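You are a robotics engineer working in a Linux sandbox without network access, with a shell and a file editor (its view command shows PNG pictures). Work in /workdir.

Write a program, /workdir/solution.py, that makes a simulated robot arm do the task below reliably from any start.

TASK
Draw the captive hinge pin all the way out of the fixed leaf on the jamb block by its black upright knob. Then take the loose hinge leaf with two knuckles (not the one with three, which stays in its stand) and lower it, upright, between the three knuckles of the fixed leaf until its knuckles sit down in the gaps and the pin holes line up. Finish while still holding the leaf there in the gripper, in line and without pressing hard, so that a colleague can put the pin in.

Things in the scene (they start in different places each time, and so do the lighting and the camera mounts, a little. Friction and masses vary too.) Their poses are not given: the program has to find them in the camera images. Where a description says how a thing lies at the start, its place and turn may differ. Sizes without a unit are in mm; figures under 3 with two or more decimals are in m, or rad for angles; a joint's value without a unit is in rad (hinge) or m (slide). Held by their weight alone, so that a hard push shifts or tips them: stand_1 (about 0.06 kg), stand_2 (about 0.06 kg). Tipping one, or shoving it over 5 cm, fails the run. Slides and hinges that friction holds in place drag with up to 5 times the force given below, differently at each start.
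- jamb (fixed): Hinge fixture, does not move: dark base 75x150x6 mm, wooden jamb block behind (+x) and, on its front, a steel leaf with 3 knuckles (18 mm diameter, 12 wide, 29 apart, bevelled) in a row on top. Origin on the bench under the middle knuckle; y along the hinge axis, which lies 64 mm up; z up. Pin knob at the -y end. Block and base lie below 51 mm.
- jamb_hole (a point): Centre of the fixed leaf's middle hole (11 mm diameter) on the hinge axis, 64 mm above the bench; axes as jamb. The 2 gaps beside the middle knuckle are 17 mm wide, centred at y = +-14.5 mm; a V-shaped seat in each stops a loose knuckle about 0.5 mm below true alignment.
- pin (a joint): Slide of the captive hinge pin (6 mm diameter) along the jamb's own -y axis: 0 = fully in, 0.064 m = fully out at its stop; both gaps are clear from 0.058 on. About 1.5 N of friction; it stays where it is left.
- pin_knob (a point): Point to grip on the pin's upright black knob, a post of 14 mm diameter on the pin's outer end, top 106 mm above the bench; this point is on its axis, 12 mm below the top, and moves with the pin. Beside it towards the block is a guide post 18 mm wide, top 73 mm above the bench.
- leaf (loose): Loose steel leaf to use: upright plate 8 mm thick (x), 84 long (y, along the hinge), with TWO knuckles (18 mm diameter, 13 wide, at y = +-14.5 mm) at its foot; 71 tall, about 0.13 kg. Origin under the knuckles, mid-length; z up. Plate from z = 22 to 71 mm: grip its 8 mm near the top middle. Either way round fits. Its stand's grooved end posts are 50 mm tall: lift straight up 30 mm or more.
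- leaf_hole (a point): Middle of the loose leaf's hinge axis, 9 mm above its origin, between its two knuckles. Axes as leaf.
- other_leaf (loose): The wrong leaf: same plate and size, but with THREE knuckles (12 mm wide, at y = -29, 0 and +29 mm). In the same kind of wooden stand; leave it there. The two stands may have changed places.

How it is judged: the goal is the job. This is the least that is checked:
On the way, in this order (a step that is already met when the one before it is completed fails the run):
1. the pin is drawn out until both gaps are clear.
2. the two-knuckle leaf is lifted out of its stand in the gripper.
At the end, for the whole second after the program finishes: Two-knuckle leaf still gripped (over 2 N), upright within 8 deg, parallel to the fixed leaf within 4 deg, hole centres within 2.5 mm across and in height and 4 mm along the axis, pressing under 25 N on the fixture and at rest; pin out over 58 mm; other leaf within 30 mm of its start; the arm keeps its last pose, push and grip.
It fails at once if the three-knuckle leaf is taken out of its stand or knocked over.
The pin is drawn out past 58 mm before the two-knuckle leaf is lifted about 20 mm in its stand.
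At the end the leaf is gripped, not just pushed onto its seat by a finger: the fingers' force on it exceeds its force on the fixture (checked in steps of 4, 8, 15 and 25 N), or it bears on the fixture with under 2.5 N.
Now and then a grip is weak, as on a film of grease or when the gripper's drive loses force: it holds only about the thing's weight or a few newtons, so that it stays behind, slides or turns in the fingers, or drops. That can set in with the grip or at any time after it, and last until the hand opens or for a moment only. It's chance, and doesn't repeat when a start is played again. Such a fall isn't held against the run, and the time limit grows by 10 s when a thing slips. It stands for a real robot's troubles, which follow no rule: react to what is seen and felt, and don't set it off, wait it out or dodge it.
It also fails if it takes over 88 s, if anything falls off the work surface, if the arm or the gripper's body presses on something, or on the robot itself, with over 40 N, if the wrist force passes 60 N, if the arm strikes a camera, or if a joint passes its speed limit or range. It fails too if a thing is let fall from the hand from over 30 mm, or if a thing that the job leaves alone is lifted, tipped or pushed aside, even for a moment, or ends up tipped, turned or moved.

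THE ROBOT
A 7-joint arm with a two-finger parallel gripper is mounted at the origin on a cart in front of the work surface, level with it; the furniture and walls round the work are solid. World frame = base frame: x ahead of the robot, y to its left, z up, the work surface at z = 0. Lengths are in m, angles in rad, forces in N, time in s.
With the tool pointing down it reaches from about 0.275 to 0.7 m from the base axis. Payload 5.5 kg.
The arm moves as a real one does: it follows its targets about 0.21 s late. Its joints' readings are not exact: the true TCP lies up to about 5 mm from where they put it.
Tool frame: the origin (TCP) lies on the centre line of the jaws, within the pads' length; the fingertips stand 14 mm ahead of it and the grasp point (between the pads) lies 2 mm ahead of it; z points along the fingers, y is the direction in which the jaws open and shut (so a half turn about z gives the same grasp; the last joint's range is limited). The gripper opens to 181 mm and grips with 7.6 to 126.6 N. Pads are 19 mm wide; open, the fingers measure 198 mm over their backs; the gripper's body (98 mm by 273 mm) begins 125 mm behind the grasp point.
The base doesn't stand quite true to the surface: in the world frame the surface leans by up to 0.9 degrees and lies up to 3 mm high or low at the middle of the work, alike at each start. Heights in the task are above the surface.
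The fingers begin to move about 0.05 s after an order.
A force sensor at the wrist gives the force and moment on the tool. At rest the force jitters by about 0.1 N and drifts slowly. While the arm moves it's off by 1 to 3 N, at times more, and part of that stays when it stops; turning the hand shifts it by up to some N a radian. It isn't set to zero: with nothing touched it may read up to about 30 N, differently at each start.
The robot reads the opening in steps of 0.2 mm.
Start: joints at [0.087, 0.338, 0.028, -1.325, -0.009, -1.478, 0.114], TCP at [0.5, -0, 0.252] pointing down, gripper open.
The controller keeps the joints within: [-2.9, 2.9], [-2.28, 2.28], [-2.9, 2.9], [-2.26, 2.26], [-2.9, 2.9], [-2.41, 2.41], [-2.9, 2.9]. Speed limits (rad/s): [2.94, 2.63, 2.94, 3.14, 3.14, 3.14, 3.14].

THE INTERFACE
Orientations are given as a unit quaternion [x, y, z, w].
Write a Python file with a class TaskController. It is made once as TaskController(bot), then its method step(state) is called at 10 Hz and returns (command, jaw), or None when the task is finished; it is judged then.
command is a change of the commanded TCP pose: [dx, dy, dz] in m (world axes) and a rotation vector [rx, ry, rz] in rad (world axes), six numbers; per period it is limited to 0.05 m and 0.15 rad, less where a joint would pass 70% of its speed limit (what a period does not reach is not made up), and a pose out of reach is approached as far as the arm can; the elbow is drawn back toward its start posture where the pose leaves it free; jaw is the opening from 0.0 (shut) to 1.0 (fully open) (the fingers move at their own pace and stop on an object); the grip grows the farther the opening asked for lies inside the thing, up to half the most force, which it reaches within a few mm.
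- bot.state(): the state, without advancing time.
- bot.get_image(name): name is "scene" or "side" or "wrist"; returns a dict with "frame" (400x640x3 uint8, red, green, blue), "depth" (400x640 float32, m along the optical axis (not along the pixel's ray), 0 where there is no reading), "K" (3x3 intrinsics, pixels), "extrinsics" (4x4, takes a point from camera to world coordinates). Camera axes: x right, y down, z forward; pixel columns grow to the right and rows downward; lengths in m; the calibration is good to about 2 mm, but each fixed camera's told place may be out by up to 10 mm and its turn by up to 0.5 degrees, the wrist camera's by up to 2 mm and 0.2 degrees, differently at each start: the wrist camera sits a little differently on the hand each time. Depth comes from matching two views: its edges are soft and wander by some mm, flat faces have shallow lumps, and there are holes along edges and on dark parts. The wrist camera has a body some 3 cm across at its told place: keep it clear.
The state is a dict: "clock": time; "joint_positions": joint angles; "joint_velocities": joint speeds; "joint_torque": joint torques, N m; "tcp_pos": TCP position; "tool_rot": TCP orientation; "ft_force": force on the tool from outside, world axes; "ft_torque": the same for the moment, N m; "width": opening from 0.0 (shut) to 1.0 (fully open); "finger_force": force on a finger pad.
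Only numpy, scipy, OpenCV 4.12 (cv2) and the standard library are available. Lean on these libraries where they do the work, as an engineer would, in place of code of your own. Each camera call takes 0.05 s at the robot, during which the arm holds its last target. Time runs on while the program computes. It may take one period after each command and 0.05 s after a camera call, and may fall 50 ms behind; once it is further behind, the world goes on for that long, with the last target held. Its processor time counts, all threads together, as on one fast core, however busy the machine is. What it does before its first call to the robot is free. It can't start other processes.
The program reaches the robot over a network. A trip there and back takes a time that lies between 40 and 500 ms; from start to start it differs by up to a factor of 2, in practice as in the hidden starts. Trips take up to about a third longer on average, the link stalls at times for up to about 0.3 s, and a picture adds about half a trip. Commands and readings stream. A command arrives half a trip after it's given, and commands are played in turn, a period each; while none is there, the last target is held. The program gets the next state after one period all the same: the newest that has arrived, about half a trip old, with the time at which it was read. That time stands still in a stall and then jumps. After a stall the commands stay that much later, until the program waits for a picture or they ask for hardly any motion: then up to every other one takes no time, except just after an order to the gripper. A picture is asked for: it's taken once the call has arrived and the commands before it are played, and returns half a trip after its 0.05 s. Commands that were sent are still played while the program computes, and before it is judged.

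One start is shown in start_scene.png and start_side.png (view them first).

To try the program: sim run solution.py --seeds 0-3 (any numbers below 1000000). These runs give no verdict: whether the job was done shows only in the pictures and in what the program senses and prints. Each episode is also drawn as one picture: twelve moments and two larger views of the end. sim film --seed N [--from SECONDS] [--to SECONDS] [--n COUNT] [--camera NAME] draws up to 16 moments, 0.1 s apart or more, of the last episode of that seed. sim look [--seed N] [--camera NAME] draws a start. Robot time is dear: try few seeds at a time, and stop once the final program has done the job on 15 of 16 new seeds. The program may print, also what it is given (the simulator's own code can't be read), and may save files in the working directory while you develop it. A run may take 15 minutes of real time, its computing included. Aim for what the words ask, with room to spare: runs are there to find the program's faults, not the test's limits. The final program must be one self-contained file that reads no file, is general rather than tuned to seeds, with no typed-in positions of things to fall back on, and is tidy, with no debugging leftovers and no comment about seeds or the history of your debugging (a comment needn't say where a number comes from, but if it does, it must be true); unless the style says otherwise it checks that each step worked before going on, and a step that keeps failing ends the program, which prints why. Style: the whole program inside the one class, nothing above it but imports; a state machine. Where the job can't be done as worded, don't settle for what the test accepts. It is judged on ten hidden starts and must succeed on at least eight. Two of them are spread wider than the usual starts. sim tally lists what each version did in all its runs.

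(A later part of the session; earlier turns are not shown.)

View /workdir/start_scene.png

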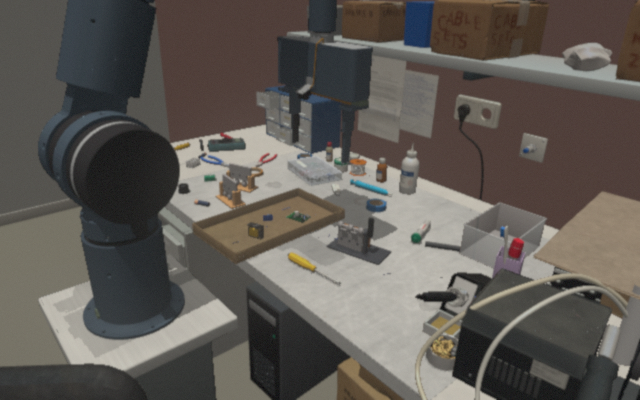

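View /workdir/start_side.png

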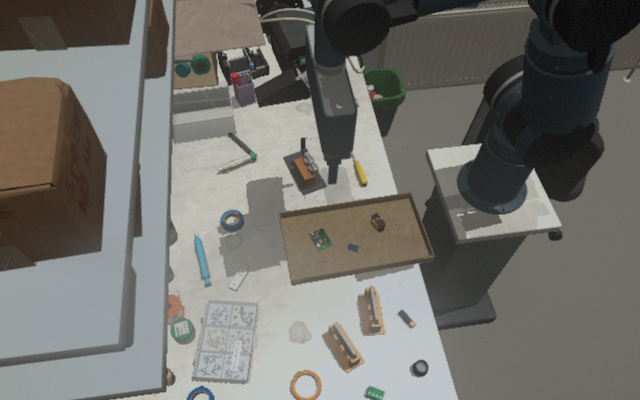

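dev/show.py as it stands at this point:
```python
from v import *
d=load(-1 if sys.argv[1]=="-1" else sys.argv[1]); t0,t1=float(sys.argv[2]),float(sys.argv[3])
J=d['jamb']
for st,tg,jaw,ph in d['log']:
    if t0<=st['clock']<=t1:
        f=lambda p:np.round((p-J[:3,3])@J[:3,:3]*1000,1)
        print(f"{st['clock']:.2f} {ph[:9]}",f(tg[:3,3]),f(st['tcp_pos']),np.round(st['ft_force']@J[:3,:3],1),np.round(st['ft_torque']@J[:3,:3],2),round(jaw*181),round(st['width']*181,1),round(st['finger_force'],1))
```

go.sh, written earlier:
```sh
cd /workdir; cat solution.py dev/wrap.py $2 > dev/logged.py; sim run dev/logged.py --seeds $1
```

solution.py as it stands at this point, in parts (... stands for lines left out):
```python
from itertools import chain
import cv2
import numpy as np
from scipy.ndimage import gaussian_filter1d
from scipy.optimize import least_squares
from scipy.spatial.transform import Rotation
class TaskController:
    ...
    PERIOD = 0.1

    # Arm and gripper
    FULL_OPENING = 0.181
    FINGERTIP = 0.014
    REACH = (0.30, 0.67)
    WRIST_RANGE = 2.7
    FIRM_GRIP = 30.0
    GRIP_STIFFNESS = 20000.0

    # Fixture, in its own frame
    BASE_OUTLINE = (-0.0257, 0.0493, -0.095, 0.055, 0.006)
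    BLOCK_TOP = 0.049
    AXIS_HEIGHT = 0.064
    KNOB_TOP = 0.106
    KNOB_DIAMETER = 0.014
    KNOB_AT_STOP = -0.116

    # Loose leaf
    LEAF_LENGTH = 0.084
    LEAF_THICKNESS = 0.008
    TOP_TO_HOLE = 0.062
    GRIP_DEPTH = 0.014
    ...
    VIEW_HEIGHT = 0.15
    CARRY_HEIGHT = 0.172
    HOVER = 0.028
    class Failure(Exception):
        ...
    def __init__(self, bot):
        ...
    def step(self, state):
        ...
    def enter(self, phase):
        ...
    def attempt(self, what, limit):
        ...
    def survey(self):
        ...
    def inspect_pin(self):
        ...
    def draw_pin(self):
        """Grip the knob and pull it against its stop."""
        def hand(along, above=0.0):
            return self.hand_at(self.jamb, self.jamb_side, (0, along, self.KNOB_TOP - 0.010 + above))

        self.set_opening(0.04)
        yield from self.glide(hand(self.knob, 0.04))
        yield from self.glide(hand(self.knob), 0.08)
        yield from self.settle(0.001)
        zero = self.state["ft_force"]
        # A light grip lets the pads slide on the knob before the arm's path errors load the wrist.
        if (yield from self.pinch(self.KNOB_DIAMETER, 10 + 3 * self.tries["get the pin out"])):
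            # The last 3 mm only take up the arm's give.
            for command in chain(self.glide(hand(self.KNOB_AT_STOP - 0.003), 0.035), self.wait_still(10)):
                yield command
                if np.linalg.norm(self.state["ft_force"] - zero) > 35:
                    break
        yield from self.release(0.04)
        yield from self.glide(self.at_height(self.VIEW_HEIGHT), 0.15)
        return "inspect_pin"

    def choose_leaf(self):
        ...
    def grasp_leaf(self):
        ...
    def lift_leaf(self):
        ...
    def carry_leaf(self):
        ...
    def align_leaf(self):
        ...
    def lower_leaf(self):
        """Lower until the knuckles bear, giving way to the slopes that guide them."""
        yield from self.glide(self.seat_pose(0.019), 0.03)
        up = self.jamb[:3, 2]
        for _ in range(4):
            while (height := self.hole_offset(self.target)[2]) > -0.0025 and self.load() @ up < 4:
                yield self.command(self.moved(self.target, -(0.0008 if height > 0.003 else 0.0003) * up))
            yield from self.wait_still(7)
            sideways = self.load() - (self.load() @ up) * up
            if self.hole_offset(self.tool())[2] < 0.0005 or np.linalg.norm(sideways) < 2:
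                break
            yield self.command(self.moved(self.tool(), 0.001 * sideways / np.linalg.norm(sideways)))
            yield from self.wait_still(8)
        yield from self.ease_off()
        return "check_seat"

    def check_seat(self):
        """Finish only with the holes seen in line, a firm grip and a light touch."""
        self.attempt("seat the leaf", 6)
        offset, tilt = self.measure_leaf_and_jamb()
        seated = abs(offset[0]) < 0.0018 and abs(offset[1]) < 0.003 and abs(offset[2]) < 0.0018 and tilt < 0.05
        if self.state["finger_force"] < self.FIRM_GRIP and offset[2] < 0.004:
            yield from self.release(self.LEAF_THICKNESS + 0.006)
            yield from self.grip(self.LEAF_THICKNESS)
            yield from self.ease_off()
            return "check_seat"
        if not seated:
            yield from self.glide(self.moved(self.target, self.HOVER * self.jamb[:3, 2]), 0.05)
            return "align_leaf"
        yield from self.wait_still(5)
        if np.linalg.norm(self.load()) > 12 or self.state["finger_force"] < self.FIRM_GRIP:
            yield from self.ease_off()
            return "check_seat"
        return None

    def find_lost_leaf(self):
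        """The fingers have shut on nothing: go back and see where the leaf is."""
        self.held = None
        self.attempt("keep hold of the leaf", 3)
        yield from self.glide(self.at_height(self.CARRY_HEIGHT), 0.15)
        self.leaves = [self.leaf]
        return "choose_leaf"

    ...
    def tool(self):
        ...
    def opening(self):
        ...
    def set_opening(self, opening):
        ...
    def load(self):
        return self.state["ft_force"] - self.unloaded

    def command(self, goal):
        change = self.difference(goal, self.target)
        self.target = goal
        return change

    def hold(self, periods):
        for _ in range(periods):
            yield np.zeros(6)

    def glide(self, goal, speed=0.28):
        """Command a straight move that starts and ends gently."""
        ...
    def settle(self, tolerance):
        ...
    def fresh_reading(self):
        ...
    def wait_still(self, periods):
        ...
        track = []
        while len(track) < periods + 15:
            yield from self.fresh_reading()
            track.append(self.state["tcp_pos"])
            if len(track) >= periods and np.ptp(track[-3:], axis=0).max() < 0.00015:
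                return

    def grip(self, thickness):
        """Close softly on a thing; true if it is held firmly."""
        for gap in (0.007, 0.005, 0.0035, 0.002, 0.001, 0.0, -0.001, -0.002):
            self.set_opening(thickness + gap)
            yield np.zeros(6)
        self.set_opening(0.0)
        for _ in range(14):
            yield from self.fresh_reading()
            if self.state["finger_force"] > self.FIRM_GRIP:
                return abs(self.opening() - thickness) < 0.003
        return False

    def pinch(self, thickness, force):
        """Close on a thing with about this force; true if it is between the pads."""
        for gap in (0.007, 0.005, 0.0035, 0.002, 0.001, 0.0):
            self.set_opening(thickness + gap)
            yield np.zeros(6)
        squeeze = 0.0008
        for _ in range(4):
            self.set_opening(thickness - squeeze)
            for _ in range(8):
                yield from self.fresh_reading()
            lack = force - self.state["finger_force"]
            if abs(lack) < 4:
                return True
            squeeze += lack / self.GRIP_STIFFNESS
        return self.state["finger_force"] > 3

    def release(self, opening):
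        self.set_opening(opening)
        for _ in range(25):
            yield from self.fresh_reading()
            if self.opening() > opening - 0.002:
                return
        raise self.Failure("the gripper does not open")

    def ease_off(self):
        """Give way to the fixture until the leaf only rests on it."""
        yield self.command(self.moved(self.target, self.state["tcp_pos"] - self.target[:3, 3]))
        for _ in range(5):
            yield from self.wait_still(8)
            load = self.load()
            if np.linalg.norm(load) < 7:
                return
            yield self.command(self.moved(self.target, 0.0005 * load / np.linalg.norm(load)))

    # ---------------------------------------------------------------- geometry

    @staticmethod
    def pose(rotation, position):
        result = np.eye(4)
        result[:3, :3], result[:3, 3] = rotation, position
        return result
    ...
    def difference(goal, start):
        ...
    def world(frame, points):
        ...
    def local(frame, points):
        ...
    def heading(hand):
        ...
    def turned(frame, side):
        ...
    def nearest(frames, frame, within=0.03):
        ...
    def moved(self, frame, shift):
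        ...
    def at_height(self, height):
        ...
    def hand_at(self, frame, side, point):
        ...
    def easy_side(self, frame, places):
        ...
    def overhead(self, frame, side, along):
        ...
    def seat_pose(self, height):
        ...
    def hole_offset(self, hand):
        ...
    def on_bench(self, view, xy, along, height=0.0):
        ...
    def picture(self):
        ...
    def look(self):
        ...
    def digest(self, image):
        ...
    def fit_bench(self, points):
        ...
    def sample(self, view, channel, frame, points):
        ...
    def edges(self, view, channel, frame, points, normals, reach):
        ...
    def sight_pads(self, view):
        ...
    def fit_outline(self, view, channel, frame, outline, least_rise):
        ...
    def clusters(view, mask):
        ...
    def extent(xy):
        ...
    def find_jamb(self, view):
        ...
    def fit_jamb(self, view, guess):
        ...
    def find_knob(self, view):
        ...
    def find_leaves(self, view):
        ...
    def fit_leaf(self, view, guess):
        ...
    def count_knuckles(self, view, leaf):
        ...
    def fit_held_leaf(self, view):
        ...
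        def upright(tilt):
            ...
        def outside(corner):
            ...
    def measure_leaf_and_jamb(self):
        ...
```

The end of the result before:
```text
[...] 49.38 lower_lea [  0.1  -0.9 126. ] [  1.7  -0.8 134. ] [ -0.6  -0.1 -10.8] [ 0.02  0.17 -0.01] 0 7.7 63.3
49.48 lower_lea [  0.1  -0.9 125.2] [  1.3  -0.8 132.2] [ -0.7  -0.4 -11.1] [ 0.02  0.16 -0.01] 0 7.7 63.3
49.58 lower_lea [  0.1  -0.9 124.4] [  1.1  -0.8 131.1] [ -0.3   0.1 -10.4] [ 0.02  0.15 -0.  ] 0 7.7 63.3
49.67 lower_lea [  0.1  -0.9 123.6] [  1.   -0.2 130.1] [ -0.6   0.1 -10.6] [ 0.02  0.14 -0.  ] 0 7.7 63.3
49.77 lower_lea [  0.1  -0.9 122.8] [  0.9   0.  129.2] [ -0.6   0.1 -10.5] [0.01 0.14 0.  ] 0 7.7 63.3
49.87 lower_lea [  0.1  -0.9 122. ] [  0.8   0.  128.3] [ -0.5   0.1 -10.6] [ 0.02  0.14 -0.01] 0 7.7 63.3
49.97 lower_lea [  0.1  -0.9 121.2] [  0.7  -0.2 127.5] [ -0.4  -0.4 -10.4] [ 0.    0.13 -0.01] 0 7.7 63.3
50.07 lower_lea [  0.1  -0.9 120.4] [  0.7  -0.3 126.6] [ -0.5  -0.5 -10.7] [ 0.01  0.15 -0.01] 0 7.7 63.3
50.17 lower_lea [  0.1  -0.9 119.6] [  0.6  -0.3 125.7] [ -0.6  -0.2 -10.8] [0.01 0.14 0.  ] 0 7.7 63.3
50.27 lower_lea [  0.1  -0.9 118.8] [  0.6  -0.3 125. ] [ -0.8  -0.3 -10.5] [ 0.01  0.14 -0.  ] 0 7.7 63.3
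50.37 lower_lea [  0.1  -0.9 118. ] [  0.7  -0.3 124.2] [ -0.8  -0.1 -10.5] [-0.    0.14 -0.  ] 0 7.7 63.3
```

```bash
cd /workdir; python3 - <<'E'
s=open('solution.py').read()
s=s.replace("GRIP_STIFFNESS = 20000.0","GRIP_STIFFNESS = 26000.0    # N per m that the opening asked for lies inside a thing")
s=s.replace("squeeze = 0.0008","squeeze = force / self.GRIP_STIFFNESS")
s=s.replace("The last 3 mm only take up the arm's give.","The last 5 mm take up the give of the arm and the pads.")
s=s.replace("self.KNOB_AT_STOP - 0.003), 0.035)","self.KNOB_AT_STOP - 0.0055), 0.04)")
s=s.replace("    AXIS_HEIGHT = 0.064\n","    AXIS_HEIGHT = 0.0626        # 64 mm, less the 1.4 mm by which the camera sees a seated leaf too low\n")
a=s.index("        up = self.jamb[:3, 2]\n        for _ in range(4):");b=s.index("    def find_lost_leaf")
s=s[:a]+'''        up = self.jamb[:3, 2]
        for _ in range(4):
            while (height := self.hole_offset(self.target)[2]) > -0.002 and self.load() @ up < 3:
                yield self.command(self.moved(self.target, -np.clip(0.15 * height, 0.0001, 0.0008) * up))
            yield from self.wait_still(7)
            if self.hole_offset(self.tool())[2] < 0.0005:
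                break
            sideways = self.load() - (self.load() @ up) * up
            if np.linalg.norm(sideways) > 2:
                yield self.command(self.moved(self.target, 0.001 * sideways / np.linalg.norm(sideways)))
                yield from self.wait_still(8)
            elif self.load() @ up > 3:
                break
        yield self.stay()
        return "check_seat"

    def check_seat(self):
        """Finish only with the holes seen in line, a firm grip and a light touch."""
        self.attempt("seat the leaf", 7)
        offset, tilt = self.measure_leaf_and_jamb()
        yield from self.wait_still(4)
        in_gaps = offset[2] < 0.004
        if in_gaps and (self.state["finger_force"] < self.FIRM_GRIP or np.linalg.norm(self.load()) > 13):
            return "regrip_in_seat"
        if (np.abs(offset) < (0.0018, 0.003, 0.0016)).all() and tilt < 0.04:
            return None
        yield from self.glide(self.moved(self.target, self.HOVER * self.jamb[:3, 2]), 0.05)
        return "align_leaf"

    def regrip_in_seat(self):
        """Loosen the jaws so that the leaf rests by its own weight, and close them again."""
        weak = self.state["finger_force"] < self.FIRM_GRIP
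        yield from self.release(self.LEAF_THICKNESS + (0.006 if weak else 0.002))
        yield from self.wait_still(4)
        yield from self.grip(self.LEAF_THICKNESS)
        yield self.stay()
        return "check_seat"

'''+s[b:]
a=s.index("    def ease_off");b=s.index("    # ---------------------------------------------------------------- geometry")
s=s[:a]+s[b:]
s=s.replace('''    def hold(self''','''    def stay(self):
        """Put the target where the hand is, so that the arm stops pushing."""
        return self.command(self.pose(self.target[:3, :3], self.state["tcp_pos"]))

    def hold(self''')
s=s.replace("""        for gap in (0.007, 0.005, 0.0035, 0.002, 0.001, 0.0, -0.001, -0.002):
            self.set_opening(thickness + gap)
            yield np.zeros(6)
""","""        yield from self.close_to(thickness - 0.002)
""")
s=s.replace("""        for gap in (0.007, 0.005, 0.0035, 0.002, 0.001, 0.0):
            self.set_opening(thickness + gap)
            yield np.zeros(6)
""","""        yield from self.close_to(thickness)
""")
s=s.replace('''    def grip(self''','''    def close_to(self, opening):
        """Bring the jaws in slowly, so that they do not strike what is between them."""
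        for gap in (0.008, 0.006, 0.0045, 0.003, 0.002, 0.001, 0.0):
            if opening + gap < self.jaw * self.FULL_OPENING:
                self.set_opening(opening + gap)
                yield np.zeros(6)

    def grip(self''')
s=s.replace("if self.opening() > opening - 0.002:","if self.opening() > opening - 0.001:")
open('solution.py','w').write(s)
E
sh dev/go.sh 2-7
```

```text
seed 2: ran (54.48 s)
  peaks (forces smoothed over 0.04 s; joint_speed as a share of its limit): {'wrist_N': 27.48, 'joint_speed': 0.47}
  printed:
    /workdir/data/r_1799214847_aeb1.pkl
    3.2 inspect_pin
    7.0 draw_pin knob -58.9 pads [1.  1.5 1.4]
    15.6 inspect_pin
    17.4 choose_leaf knob -115.5 pads [1.  1.5 1.4 1.4]
    22.2 grasp_leaf knuckles 2
    26.0 lift_leaf
    27.3 find_lost_leaf
    27.8 choose_leaf
    30.1 grasp_leaf knuckles 2
    34.0 lift_leaf
    36.0 carry_leaf
    40.4 align_leaf off [-1.5 -3.4 60.4] tilt 0.4 held [  0.1   0.  -13. ] 0.2
    42.5 lower_leaf off [ 0.2  0.5 28. ] tilt 0.3 held [ -0.4  -0.  -12.9] -0.0
    48.7 check_seat
    49.8 regrip_in_seat off [ 0.1 -0.  -0.5] tilt 0.1 held [ -0.3  -0.  -12.9] -0.1
    51.7 check_seat
    The pin is out and the leaf is held in its seat.
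    end off [ 0.   0.3 -0.5] tilt 0.3 held [ -0.2  -0.  -12.9] -0.3 load [ 0.6 -0.   1.3] grip 63
seed 3: ran (40.27 s)
  peaks (forces smoothed over 0.04 s; joint_speed as a share of its limit): {'wrist_N': 23.95, 'joint_speed': 0.48}
  printed:
    /workdir/data/r_1799214847_6c94.pkl
    2.6 inspect_pin
    6.1 draw_pin knob -64.6 pads [0.6 0.8 0.8]
    14.2 inspect_pin
    15.6 choose_leaf knob -114.5 pads [0.6 0.8 0.8 0.8]
    20.1 grasp_leaf knuckles 2
    23.5 lift_leaf
    25.3 carry_leaf
    29.4 align_leaf off [-1.9 -2.5 61. ] tilt 0.5 held [  0.3   0.  -13.5] 0.4
    31.0 lower_leaf off [ 0.4  0.7 27.8] tilt 1.1 held [ -0.5  -0.  -13. ] -0.6
    37.9 check_seat
    The pin is out and the leaf is held in its seat.
    end off [ 0.2 -0.1 -0.8] tilt 0.5 held [  0.2   0.  -13.3] -0.2 load [-2.7  1.5 11. ] grip 63
seed 4: ran (43.54 s)
  peaks (forces smoothed over 0.04 s; joint_speed as a share of its limit): {'wrist_N': 23.51, 'joint_speed': 0.47}
  printed:
    /workdir/data/r_1799214847_12b1.pkl
    0.9 inspect_pin
    4.0 draw_pin knob -64.1 pads [1. 1.]
    12.4 inspect_pin
    14.1 choose_leaf knob -115.6 pads [1. 1. 1.]
    18.4 choose_leaf knuckles 3
    20.7 grasp_leaf knuckles 2
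    24.3 lift_leaf
    26.3 carry_leaf
    30.2 align_leaf off [-0.6 -0.6 61.4] tilt 0.3 held [  0.3   0.  -14.2] 0.3
    32.2 lower_leaf off [-0.2  1.3 27.3] tilt 0.3 held [  0.6   0.  -14.4] 0.7
    38.2 check_seat
    39.2 regrip_in_seat off [ 0.3 -0.  -0.3] tilt 0.1 held [  0.9   0.  -14.3] 0.7
    40.9 check_seat
    The pin is out and the leaf is held in its seat.
    end off [ 0.1  0.  -0.2] tilt 0.5 held [  1.6   0.  -14.5] 1.2 load [-1.4  0.6  2.1] grip 39
seed 5: ran (43.51 s)
  peaks (forces smoothed over 0.04 s; joint_speed as a share of its limit): {'wrist_N': 21.5, 'joint_speed': 0.51}
  printed:
    /workdir/data/r_1799214847_ba3e.pkl
    1.0 inspect_pin
    4.2 draw_pin knob -55.9 pads [1.4 1.4]
    12.9 inspect_pin
    14.7 choose_leaf knob -115.9 pads [1.4 1.4 1.4]
    19.2 grasp_leaf knuckles 2
    23.0 lift_leaf
    25.0 carry_leaf
    29.0 align_leaf off [-0.5 -1.  61.2] tilt 0.8 held [  0.9   0.  -13.4] 0.7
    31.2 lower_leaf off [ 0.6  0.8 28.5] tilt 0.4 held [  1.    0.  -13.3] 0.4
    37.5 check_seat
    38.6 regrip_in_seat off [ 0.2 -0.8 -0.4] tilt 0.2 held [  0.6   0.  -13.3] 0.4
    40.5 check_seat
    The pin is out and the leaf is held in its seat.
    end off [-0.1 -1.  -0.3] tilt 0.3 held [  0.8   0.  -13.5] 0.8 load [-0.   0.2 -0. ] grip 63
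seed 6: ran (38.73 s)
  peaks (forces smoothed over 0.04 s; joint_speed as a share of its limit): {'wrist_N': 30.26, 'joint_speed': 0.5}
  printed:
    /workdir/data/r_1799214882_8a62.pkl
    0.8 inspect_pin
    3.8 draw_pin knob -54.4 pads [1.3 1.4]
    12.2 inspect_pin
    13.6 choose_leaf knob -115.6 pads [1.3 1.4 1.4]
    17.8 grasp_leaf knuckles 2
    21.1 lift_leaf
    23.0 carry_leaf
    26.4 align_leaf off [-1.1  0.4 60.8] tilt 0.1 held [  0.8   0.  -13.8] 0.0
    28.0 lower_leaf off [-0.3  0.4 26.7] tilt 0.5 held [  0.9   0.  -13.6] -0.4
    33.7 check_seat
    34.5 regrip_in_seat off [ 0.1 -0.7 -0. ] tilt 0.5 held [  1.1   0.  -14. ] 0.2
    36.0 check_seat
    The pin is out and the leaf is held in its seat.
    end off [ 0.4 -0.7  0.4] tilt 0.3 held [  0.9   0.  -14.1] 0.1 load [0.3 0.3 0.3] grip 63
seed 7: ran (43.91 s)
  peaks (forces smoothed over 0.04 s; joint_speed as a share of its limit): {'wrist_N': 23.23, 'joint_speed': 0.56}
  printed:
    /workdir/data/r_1799214886_cece.pkl
    0.9 inspect_pin
    4.0 draw_pin knob -55.1 pads [0.4 0.4]
    12.7 inspect_pin
    14.4 choose_leaf knob -113.9 pads [0.4 0.4 0.4]
    18.7 choose_leaf knuckles 3
    21.1 grasp_leaf knuckles 2
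    24.7 lift_leaf
    26.7 carry_leaf
    30.6 align_leaf off [-1.5 -2.1 61.9] tilt 0.6 held [  0.8   0.  -14.5] 0.5
    32.6 lower_leaf off [ 0.1  1.9 27.7] tilt 0.2 held [  1.5   0.  -14.5] 0.5
    38.5 check_seat
    39.5 regrip_in_seat off [ 0.1 -1.1 -0.1] tilt 0.4 held [  1.2   0.  -14.5] 1.0
    41.2 check_seat
    The pin is out and the leaf is held in its seat.
    end off [ 0.3 -0.  -0.5] tilt 0.3 held [  1.7   0.  -14.2] 0.3 load [-2.3 -0.7  4. ] grip 63
seed 2 drawn, picture: /workdir/pics/film_15_2.png
seed 3 drawn, picture: /workdir/pics/film_15_3.png
seed 4 drawn, picture: /workdir/pics/film_15_4.png
seed 5 drawn, picture: /workdir/pics/film_15_5.png
seed 6 drawn, picture: /workdir/pics/film_15_6.png
seed 7 drawn, picture: /workdir/pics/film_15_7.png
6 run
```

```bash
cd /workdir; python3 dev/show.py aeb1 25.5 28.5; echo; python3 dev/show.py 12b1 36.5 44|awk 'NR%2'; echo; python3 dev/show.py cece 8 12.7 | awk 'NR%2'; echo;  python3 dev/show.py 8a62 31 34
```

View /workdir/pics/film_15_2.png

```text
25.57 grasp_lea [ 46.9 574.6  62.9] [ 46.6 574.1  62.8] [-0.2 -0.5 -8.6] [ 0.06  0.13 -0.01] 0 12.3 0.0
25.68 grasp_lea [ 46.9 574.6  62.9] [ 46.5 574.   62.7] [ 0.  -0.7 -8.8] [ 0.06  0.13 -0.01] 0 10.2 0.0
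25.77 grasp_lea [ 46.9 574.6  62.9] [ 46.4 573.9  62.6] [-0.2 -0.8 -8.8] [ 0.07  0.13 -0.02] 0 8.9 0.0
25.88 grasp_lea [ 46.9 574.6  62.9] [ 46.5 573.8  62.6] [-0.3 -0.7 -8.6] [0.17 0.4  0.01] 0 8.0 13.0
25.98 lift_leaf [ 46.9 574.6  64.3] [ 46.4 573.7  62.6] [ 1.  -0.7 -7.6] [ 0.12 -0.16 -0.01] 0 7.7 59.1
26.07 lift_leaf [ 46.9 574.6  68. ] [ 46.4 573.7  62.5] [ 0.9 -0.7 -7.2] [ 0.05 -0.17 -0.02] 0 7.8 47.4
26.18 lift_leaf [ 46.9 574.6  73.3] [ 46.3 573.7  62.4] [ 0.8 -1.  -8.3] [ 0.   -0.12 -0.  ] 0 8.0 5.5
26.27 lift_leaf [ 46.9 574.5  79.6] [ 46.5 574.2  62.7] [-0.6 -1.  -9.3] [ 0.01  0.2  -0.01] 0 8.0 5.2
26.38 lift_leaf [ 46.9 574.5  86.2] [ 46.8 574.6  63. ] [-0.5 -0.8 -9.4] [ 0.03  0.21 -0.01] 0 8.0 5.2
26.48 lift_leaf [ 47.  574.5  92.6] [ 46.9 574.6  63.1] [-0.3 -0.9 -9.6] [ 0.05  0.23 -0.02] 0 8.0 5.2
26.57 lift_leaf [ 47.  574.5  97.9] [ 47.2 574.9  63.4] [-0.3 -1.  -9.8] [ 0.04  0.22 -0.02] 0 8.0 5.2
26.68 lift_leaf [ 47.  574.5 101.6] [ 48.  575.7  64.2] [ 0.3  0.  -9.7] [ 0.12  0.15 -0.01] 0 8.0 5.2
26.77 lift_leaf [ 47.  574.4 102.9] [ 47.6 574.6  65.9] [ 0.3 -0.4 -9.3] [ 0.09  0.04 -0.01] 0 8.0 5.2
26.88 lift_leaf [ 47.  574.4 106.8] [ 47.2 573.2  68.7] [ -0.2  -0.6 -10.5] [ 0.09  0.14 -0.  ] 0 8.0 5.2
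26.97 lift_leaf [ 47.  574.4 116.6] [ 47.5 572.3  74.2] [ -0.8  -1.1 -10.6] [ 0.11  0.23 -0.01] 0 8.0 5.2
27.07 lift_leaf [ 47.  574.4 130.1] [ 47.7 573.1  82.9] [-0.1 -0.2 -9.8] [ 0.03  0.11 -0.01] 0 8.0 5.2
27.18 lift_leaf [ 47.  574.4 144.9] [ 46.6 575.1  90.2] [ 0.6 -0.7 -8.7] [ 0.05  0.07 -0.01] 0 5.0 0.0
27.27 find_lost [ 47.1 574.4 147.7] [ 45.8 576.2  95.9] [-0.5 -0.1 -9.2] [ 0.09  0.17 -0.01] 0 0.5 0.0
27.38 find_lost [ 47.1 574.3 154.4] [ 46.1 576.   99.8] [-0.7 -0.5 -9.2] [ 0.07  0.13 -0.02] 0 0.5 0.0
27.48 find_lost [ 47.1 574.3 162.5] [ 46.  575.6 102.5] [ 0.  -0.7 -9.7] [ 0.07  0.12 -0.02] 0 0.5 0.0
27.57 find_lost [ 47.1 574.3 169.3] [ 45.7 575.1 106.7] [  0.1  -1.2 -10.3] [ 0.05  0.13 -0.01] 0 0.5 0.0
27.68 find_lost [ 47.1 574.3 172.1] [ 45.9 575.  115. ] [  0.3  -0.9 -10. ] [ 0.07  0.14 -0.  ] 0 0.5 0.0
27.77 choose_le [ 45.4 571.1 171.1] [ 46.6 575.  127.1] [ 0.1 -1.  -9.4] [ 0.05  0.13 -0.01] 110 0.5 0.0
27.88 choose_le [ 41.  562.7 168.6] [ 47.5 575.8 138.8] [-0.3 -1.  -8.3] [ 0.08  0.11 -0.01] 110 0.5 0.0
27.98 choose_le [ 34.7 550.8 165.1] [ 47.4 575.3 146.2] [ 0.1 -0.3 -8.8] [0.06 0.13 0.  ] 110 0.5 0.0
28.07 choose_le [ 27.5 537.1 161. ] [ 47.2 574.4 152.6] [-0.2 -0.7 -8.9] [ 0.04  0.13 -0.02] 110 0.5 0.0
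28.18 choose_le [ 20.3 523.5 157. ] [ 47.3 574.4 159.7] [-0.  -0.8 -9.4] [ 0.07  0.13 -0.02] 110 0.5 0.0
28.27 choose_le [ 14.  511.5 153.4] [ 47.5 574.8 166.1] [ 0.  -1.  -8.1] [ 0.07  0.13 -0.01] 110 1.2 0.0
28.37 choose_le [  9.6 503.1 150.9] [ 47.3 574.8 169.3] [-0.5 -1.4 -9.6] [-0.03  0.23 -0.01] 110 15.5 0.0
28.47 choose_le [  7.9 499.9 150. ] [ 46.9 573.2 172. ] [ 1.1 -0.8 -8.1] [ 0.04  0.04 -0.  ] 110 36.5 0.0

36.58 lower_lea [  0.1  -0.8 110. ] [  0.4  -0.8 111.1] [-2.2 -2.6 -3.8] [-0.09  0.08 -0.03] 0 7.7 63.3
36.78 lower_lea [  0.1  -0.8 109.8] [  0.4  -0.8 110.9] [-1.8 -2.7 -3.5] [-0.08  0.08 -0.03] 0 7.7 63.3
36.98 lower_lea [  0.1  -0.8 109.6] [  0.3  -0.8 110.7] [-2.3 -2.7 -3.2] [-0.09  0.21 -0.04] 0 7.7 63.3
37.17 lower_lea [  0.1  -0.8 109.4] [  0.3  -0.8 110.5] [-3.2 -2.8 -2.5] [-0.08  0.42 -0.04] 0 7.7 63.3
37.38 lower_lea [  0.1  -0.8 109.3] [  0.2  -0.8 110.3] [-4.3 -2.6 -0.6] [-0.06  0.72 -0.06] 0 7.7 63.3
37.58 lower_lea [  0.1  -0.8 109.3] [  0.2  -0.8 110.2] [-5.1 -2.3  2.9] [ 0.01  1.08 -0.07] 0 7.7 63.3
37.78 lower_lea [  0.1  -0.8 109.3] [  0.3  -0.8 110.1] [-5.9 -1.8  6.6] [ 0.08  1.31 -0.08] 0 7.7 63.3
37.98 lower_lea [  0.1  -0.8 109.3] [  0.3  -0.8 110.1] [-6.3 -1.7  9.2] [ 0.16  1.47 -0.09] 0 7.7 63.3
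38.18 check_sea [  0.3  -0.8 110. ] [  0.3  -0.8 110. ] [-6.5 -1.5 10.8] [ 0.21  1.54 -0.07] 0 7.7 63.3
38.98 check_sea [  0.3  -0.8 110. ] [  0.4  -0.8 110. ] [-8.1 -1.3 14.3] [ 0.26  2.03 -0.08] 0 7.7 63.3
39.18 regrip_in [  0.3  -0.8 110. ] [  0.4  -0.8 110. ] [-8.2 -1.4 14.4] [ 0.26  2.04 -0.07] 10 7.7 63.3
39.38 regrip_in [  0.3  -0.8 110. ] [  0.4  -0.8 110. ] [-8.4 -1.1 14.5] [ 0.26  2.09 -0.09] 10 7.7 63.3
39.58 regrip_in [  0.3  -0.8 110. ] [  0.4  -0.8 110. ] [-8.7 -1.  15.3] [ 0.28  2.2  -0.08] 10 7.7 63.3
39.78 regrip_in [  0.3  -0.8 110. ] [  0.5  -0.7 109.9] [-2.2 -2.5 -2.5] [-0.08  0.1  -0.04] 10 10.0 0.0
39.98 regrip_in [  0.3  -0.8 110. ] [  0.5  -0.7 109.9] [-2.2 -2.6 -2.4] [-0.07  0.07 -0.04] 10 10.0 0.0
40.18 regrip_in [  0.3  -0.8 110. ] [  0.5  -0.6 109.9] [-2.1 -2.7 -2.4] [-0.08  0.09 -0.04] 8 10.0 0.0
40.38 regrip_in [  0.3  -0.8 110. ] [  0.6  -0.9 109.9] [-2.2 -2.9 -2.2] [-0.08  0.08 -0.04] 6 10.0 0.0
40.58 regrip_in [  0.3  -0.8 110. ] [  0.6  -0.9 109.9] [-2.2 -3.  -2.3] [-0.09  0.1  -0.04] 0 9.1 0.0
40.78 regrip_in [  0.3  -0.9 109.9] [  0.3  -0.9 109.9] [-4.1 -2.8 -1.3] [ 0.    0.71 -0.03] 0 7.8 35.5
41.58 check_sea [  0.3  -0.9 109.9] [  0.2  -0.9 109.9] [-3.7 -2.8 -1.5] [-0.03  0.6  -0.04] 0 7.8 39.4
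41.77 check_sea [  0.3  -0.9 109.9] [  0.2  -0.9 109.8] [-3.7 -2.7 -1.4] [-0.02  0.6  -0.03] 0 7.8 39.4

8.03 draw_pin [ -0.7 -59.9  95.8] [ -0.4 -57.3  96. ] [-3.8 -4.4 -5.7] [0.02 0.96 0.05] 14 13.7 11.3
8.22 draw_pin [ -0.7 -64.2  95.8] [ -0.4 -57.3  96. ] [-3.2 -4.7 -8.4] [-0.09  0.74  0.06] 14 13.7 11.3
8.43 draw_pin [ -0.7 -70.   95.8] [ -0.4 -57.3  96. ] [ -2.4  -3.3 -10.9] [0.24 0.53 0.05] 14 13.7 11.3
8.62 draw_pin [ -0.6 -76.9  95.8] [ -0.4 -57.9  96. ] [ -3.6  -2.6 -11.9] [0.46 0.86 0.03] 14 13.7 11.3
8.82 draw_pin [ -0.6 -84.5  95.8] [ -0.3 -60.6  96.1] [ -5.   -2.2 -13.1] [0.5  1.28 0.01] 14 13.7 11.3
9.03 draw_pin [ -0.6 -92.4  95.8] [ -0.4 -67.1  96.1] [ -4.4  -2.2 -15.8] [0.51 1.08 0.03] 14 13.7 11.3
9.22 draw_pin [  -0.5 -100.3   95.9] [ -0.4 -73.8  96.1] [ -3.9  -2.7 -18.1] [0.49 0.96 0.04] 14 13.7 11.3
9.43 draw_pin [  -0.5 -107.6   95.9] [ -0.4 -81.5  96.1] [ -4.3  -2.6 -20.4] [0.49 0.95 0.03] 14 13.7 11.3
9.62 draw_pin [  -0.5 -114.    95.9] [ -0.5 -89.3  96.1] [ -4.9  -2.1 -21.7] [0.51 1.01 0.04] 14 13.7 11.3
9.82 draw_pin [  -0.4 -119.1   95.9] [ -0.5 -97.3  96.3] [ -5.7  -2.7 -19.4] [0.49 1.37 0.03] 14 13.7 11.3
10.03 draw_pin [  -0.4 -122.4   95.9] [  -0.5 -105.    96.3] [ -5.5  -2.  -20.3] [0.5  1.29 0.05] 14 13.7 11.3
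10.22 draw_pin [  -0.4 -123.6   95.9] [  -0.5 -111.9   96.3] [ -5.4  -2.  -22.3] [0.49 1.23 0.05] 14 13.7 11.3
10.43 draw_pin [  -0.4 -123.6   95.9] [  -0.6 -117.8   96.5] [ -5.4  -2.5 -19.5] [0.47 1.32 0.03] 14 13.7 11.3
10.62 draw_pin [  -0.4 -123.6   95.9] [  -0.6 -120.3   96.5] [ -5.   12.4 -10. ] [4.54 1.18 0.01] 14 13.7 11.3
10.82 draw_pin [  -0.4 -123.6   95.9] [  -0.6 -121.9   96.8] [-6.  14.8 -3.4] [ 5.24  1.52 -0.01] 14 13.7 11.3
11.03 draw_pin [  -0.4 -123.6   95.9] [  -0.6 -122.5   96.9] [-5.5 15.  -3.4] [5.26 1.43 0.  ] 14 13.7 11.3
11.22 draw_pin [  -0.4 -123.6   95.9] [  -0.6 -122.7   97. ] [-5.  15.  -2.8] [ 5.3   1.26 -0.  ] 14 13.7 11.3
11.37 draw_pin [  -0.4 -123.6   95.9] [  -0.6 -122.8   97. ] [-4.4 15.1 -2.4] [ 5.32  1.11 -0.  ] 40 13.7 11.3
11.63 draw_pin [  -0.4 -123.6   95.9] [  -0.7 -123.    97. ] [-3.2 15.  -1.7] [5.35 0.83 0.01] 40 13.7 11.3
11.82 draw_pin [  -0.4 -123.6   95.9] [  -0.7 -123.    97. ] [-2.7 15.4 -1.7] [ 5.42  0.69 -0.01] 40 13.7 11.3
12.03 draw_pin [  -0.4 -123.6   95.9] [  -0.3 -124.5   97.4] [-0.5 -4.8  0.6] [-0.13  0.04  0.04] 40 36.0 0.0
12.22 draw_pin [  -0.4 -123.7  109.4] [   0.3 -124.3   97.4] [-0.4 -4.6  0.5] [-0.09  0.02  0.04] 40 39.9 0.0
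12.42 draw_pin [  -0.4 -123.8  134.4] [   0.7 -124.    97.3] [-0.4 -4.7  0.6] [-0.1   0.03  0.05] 40 40.1 0.0
12.62 draw_pin [  -0.4 -123.8  147.8] [   1.3 -124.    97.3] [-0.8 -4.3  0.6] [-0.09  0.03  0.05] 40 40.1 0.0

31.09 lower_lea [ -0.   -1.1 112. ] [  0.3  -1.1 114.1] [-10.    5.5   0.2] [ 0.15  0.26 -0.07] 0 7.7 63.3
31.19 lower_lea [ -0.   -1.1 111.9] [  0.3  -1.1 113.7] [-9.8  5.5  0.2] [ 0.15  0.26 -0.06] 0 7.7 63.3
31.29 lower_lea [ -0.   -1.1 111.7] [  0.3  -1.1 113.4] [-9.7  5.5 -0.1] [ 0.15  0.26 -0.06] 0 7.7 63.3
31.39 lower_lea [ -0.   -1.1 111.6] [  0.3  -1.1 113.1] [-9.9  5.4  0.1] [ 0.15  0.26 -0.07] 0 7.7 63.3
31.49 lower_lea [ -0.   -1.1 111.5] [  0.3  -1.1 112.8] [-9.9  5.6 -0.1] [ 0.15  0.26 -0.07] 0 7.7 63.3
31.59 lower_lea [ -0.   -1.1 111.4] [  0.3  -1.1 112.6] [-10.1   5.3  -0.3] [ 0.15  0.27 -0.07] 0 7.7 63.3
31.69 lower_lea [ -0.   -1.1 111.3] [  0.3  -1.1 112.4] [-9.9  5.7 -0.1] [ 0.16  0.26 -0.08] 0 7.7 63.3
31.79 lower_lea [ -0.   -1.1 111.2] [  0.3  -1.1 112.2] [-10.3   5.3   0. ] [ 0.14  0.26 -0.07] 0 7.7 63.3
31.89 lower_lea [ -0.   -1.1 111.1] [  0.3  -1.1 112.1] [-10.    5.3  -0. ] [ 0.16  0.27 -0.08] 0 7.7 63.3
31.99 lower_lea [ -0.   -1.1 111. ] [  0.3  -1.1 111.9] [-10.    5.5  -0.1] [ 0.15  0.27 -0.07] 0 7.7 63.3
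32.09 lower_lea [ -0.   -1.1 110.9] [  0.2  -1.1 111.8] [-9.8  5.6  0.1] [ 0.16  0.27 -0.08] 0 7.7 63.3
32.19 lower_lea [ -0.   -1.1 110.8] [  0.2  -1.1 111.7] [-10.1   5.6   0.1] [ 0.16  0.27 -0.08] 0 7.7 63.3
32.29 lower_lea [ -0.   -1.1 110.7] [  0.2  -1.1 111.6] [-10.    5.4   0.1] [ 0.14  0.27 -0.07] 0 7.7 63.3
32.39 lower_lea [ -0.   -1.1 110.6] [  0.2  -1.1 111.4] [-10.1   5.4   0.3] [ 0.16  0.31 -0.08] 0 7.7 63.3
32.49 lower_lea [ -0.   -1.1 110.5] [  0.1  -1.1 111.3] [-10.2   5.7   0.8] [ 0.16  0.41 -0.07] 0 7.7 63.3
32.59 lower_lea [ -0.   -1.1 110.4] [  0.1  -1.1 111.2] [-10.8   5.5   1.3] [ 0.16  0.53 -0.06] 0 7.7 63.3
32.69 lower_lea [ -0.   -1.1 110.3] [  0.   -1.1 111.1] [-11.3   5.5   1.7] [ 0.17  0.67 -0.06] 0 7.7 63.3
32.79 lower_lea [ -0.   -1.1 110.2] [ -0.   -1.1 111. ] [-11.6   5.7   2.6] [ 0.19  0.85 -0.04] 0 7.7 63.3
32.88 lower_lea [ -0.   -1.1 110.2] [ -0.   -1.2 110.9] [-12.3   5.8   3.9] [ 0.2   1.01 -0.05] 0 7.7 63.3
32.99 lower_lea [ -0.   -1.1 110.2] [ -0.   -1.2 110.8] [-13.1   5.8   6.9] [ 0.26  1.26 -0.05] 0 7.7 63.3
33.09 lower_lea [ -0.   -1.1 110.2] [ -0.   -1.2 110.7] [-13.2   6.    9.9] [ 0.35  1.41 -0.05] 0 7.7 63.3
33.19 lower_lea [ -0.   -1.1 110.2] [  0.   -1.2 110.7] [-13.9   6.3  12.7] [ 0.42  1.54 -0.06] 0 7.7 63.3
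33.29 lower_lea [ -0.   -1.1 110.2] [  0.   -1.2 110.7] [-14.3   6.6  15. ] [ 0.5   1.66 -0.07] 0 7.7 63.3
33.39 lower_lea [ -0.   -1.1 110.2] [  0.   -1.2 110.7] [-14.3   6.7  16.8] [ 0.57  1.75 -0.06] 0 7.7 63.3
33.49 lower_lea [ -0.   -1.1 110.2] [  0.   -1.3 110.6] [-14.5   6.7  18.6] [ 0.6   1.84 -0.06] 0 7.7 63.3
33.59 lower_lea [  0.1  -1.3 110.6] [  0.1  -1.3 110.6] [-15.    6.8  20.2] [ 0.65  1.91 -0.07] 0 7.7 63.3
33.69 check_sea [  0.1  -1.3 110.6] [  0.1  -1.3 110.6] [-15.3   7.1  21.9] [ 0.69  2.02 -0.07] 0 7.7 63.3
```

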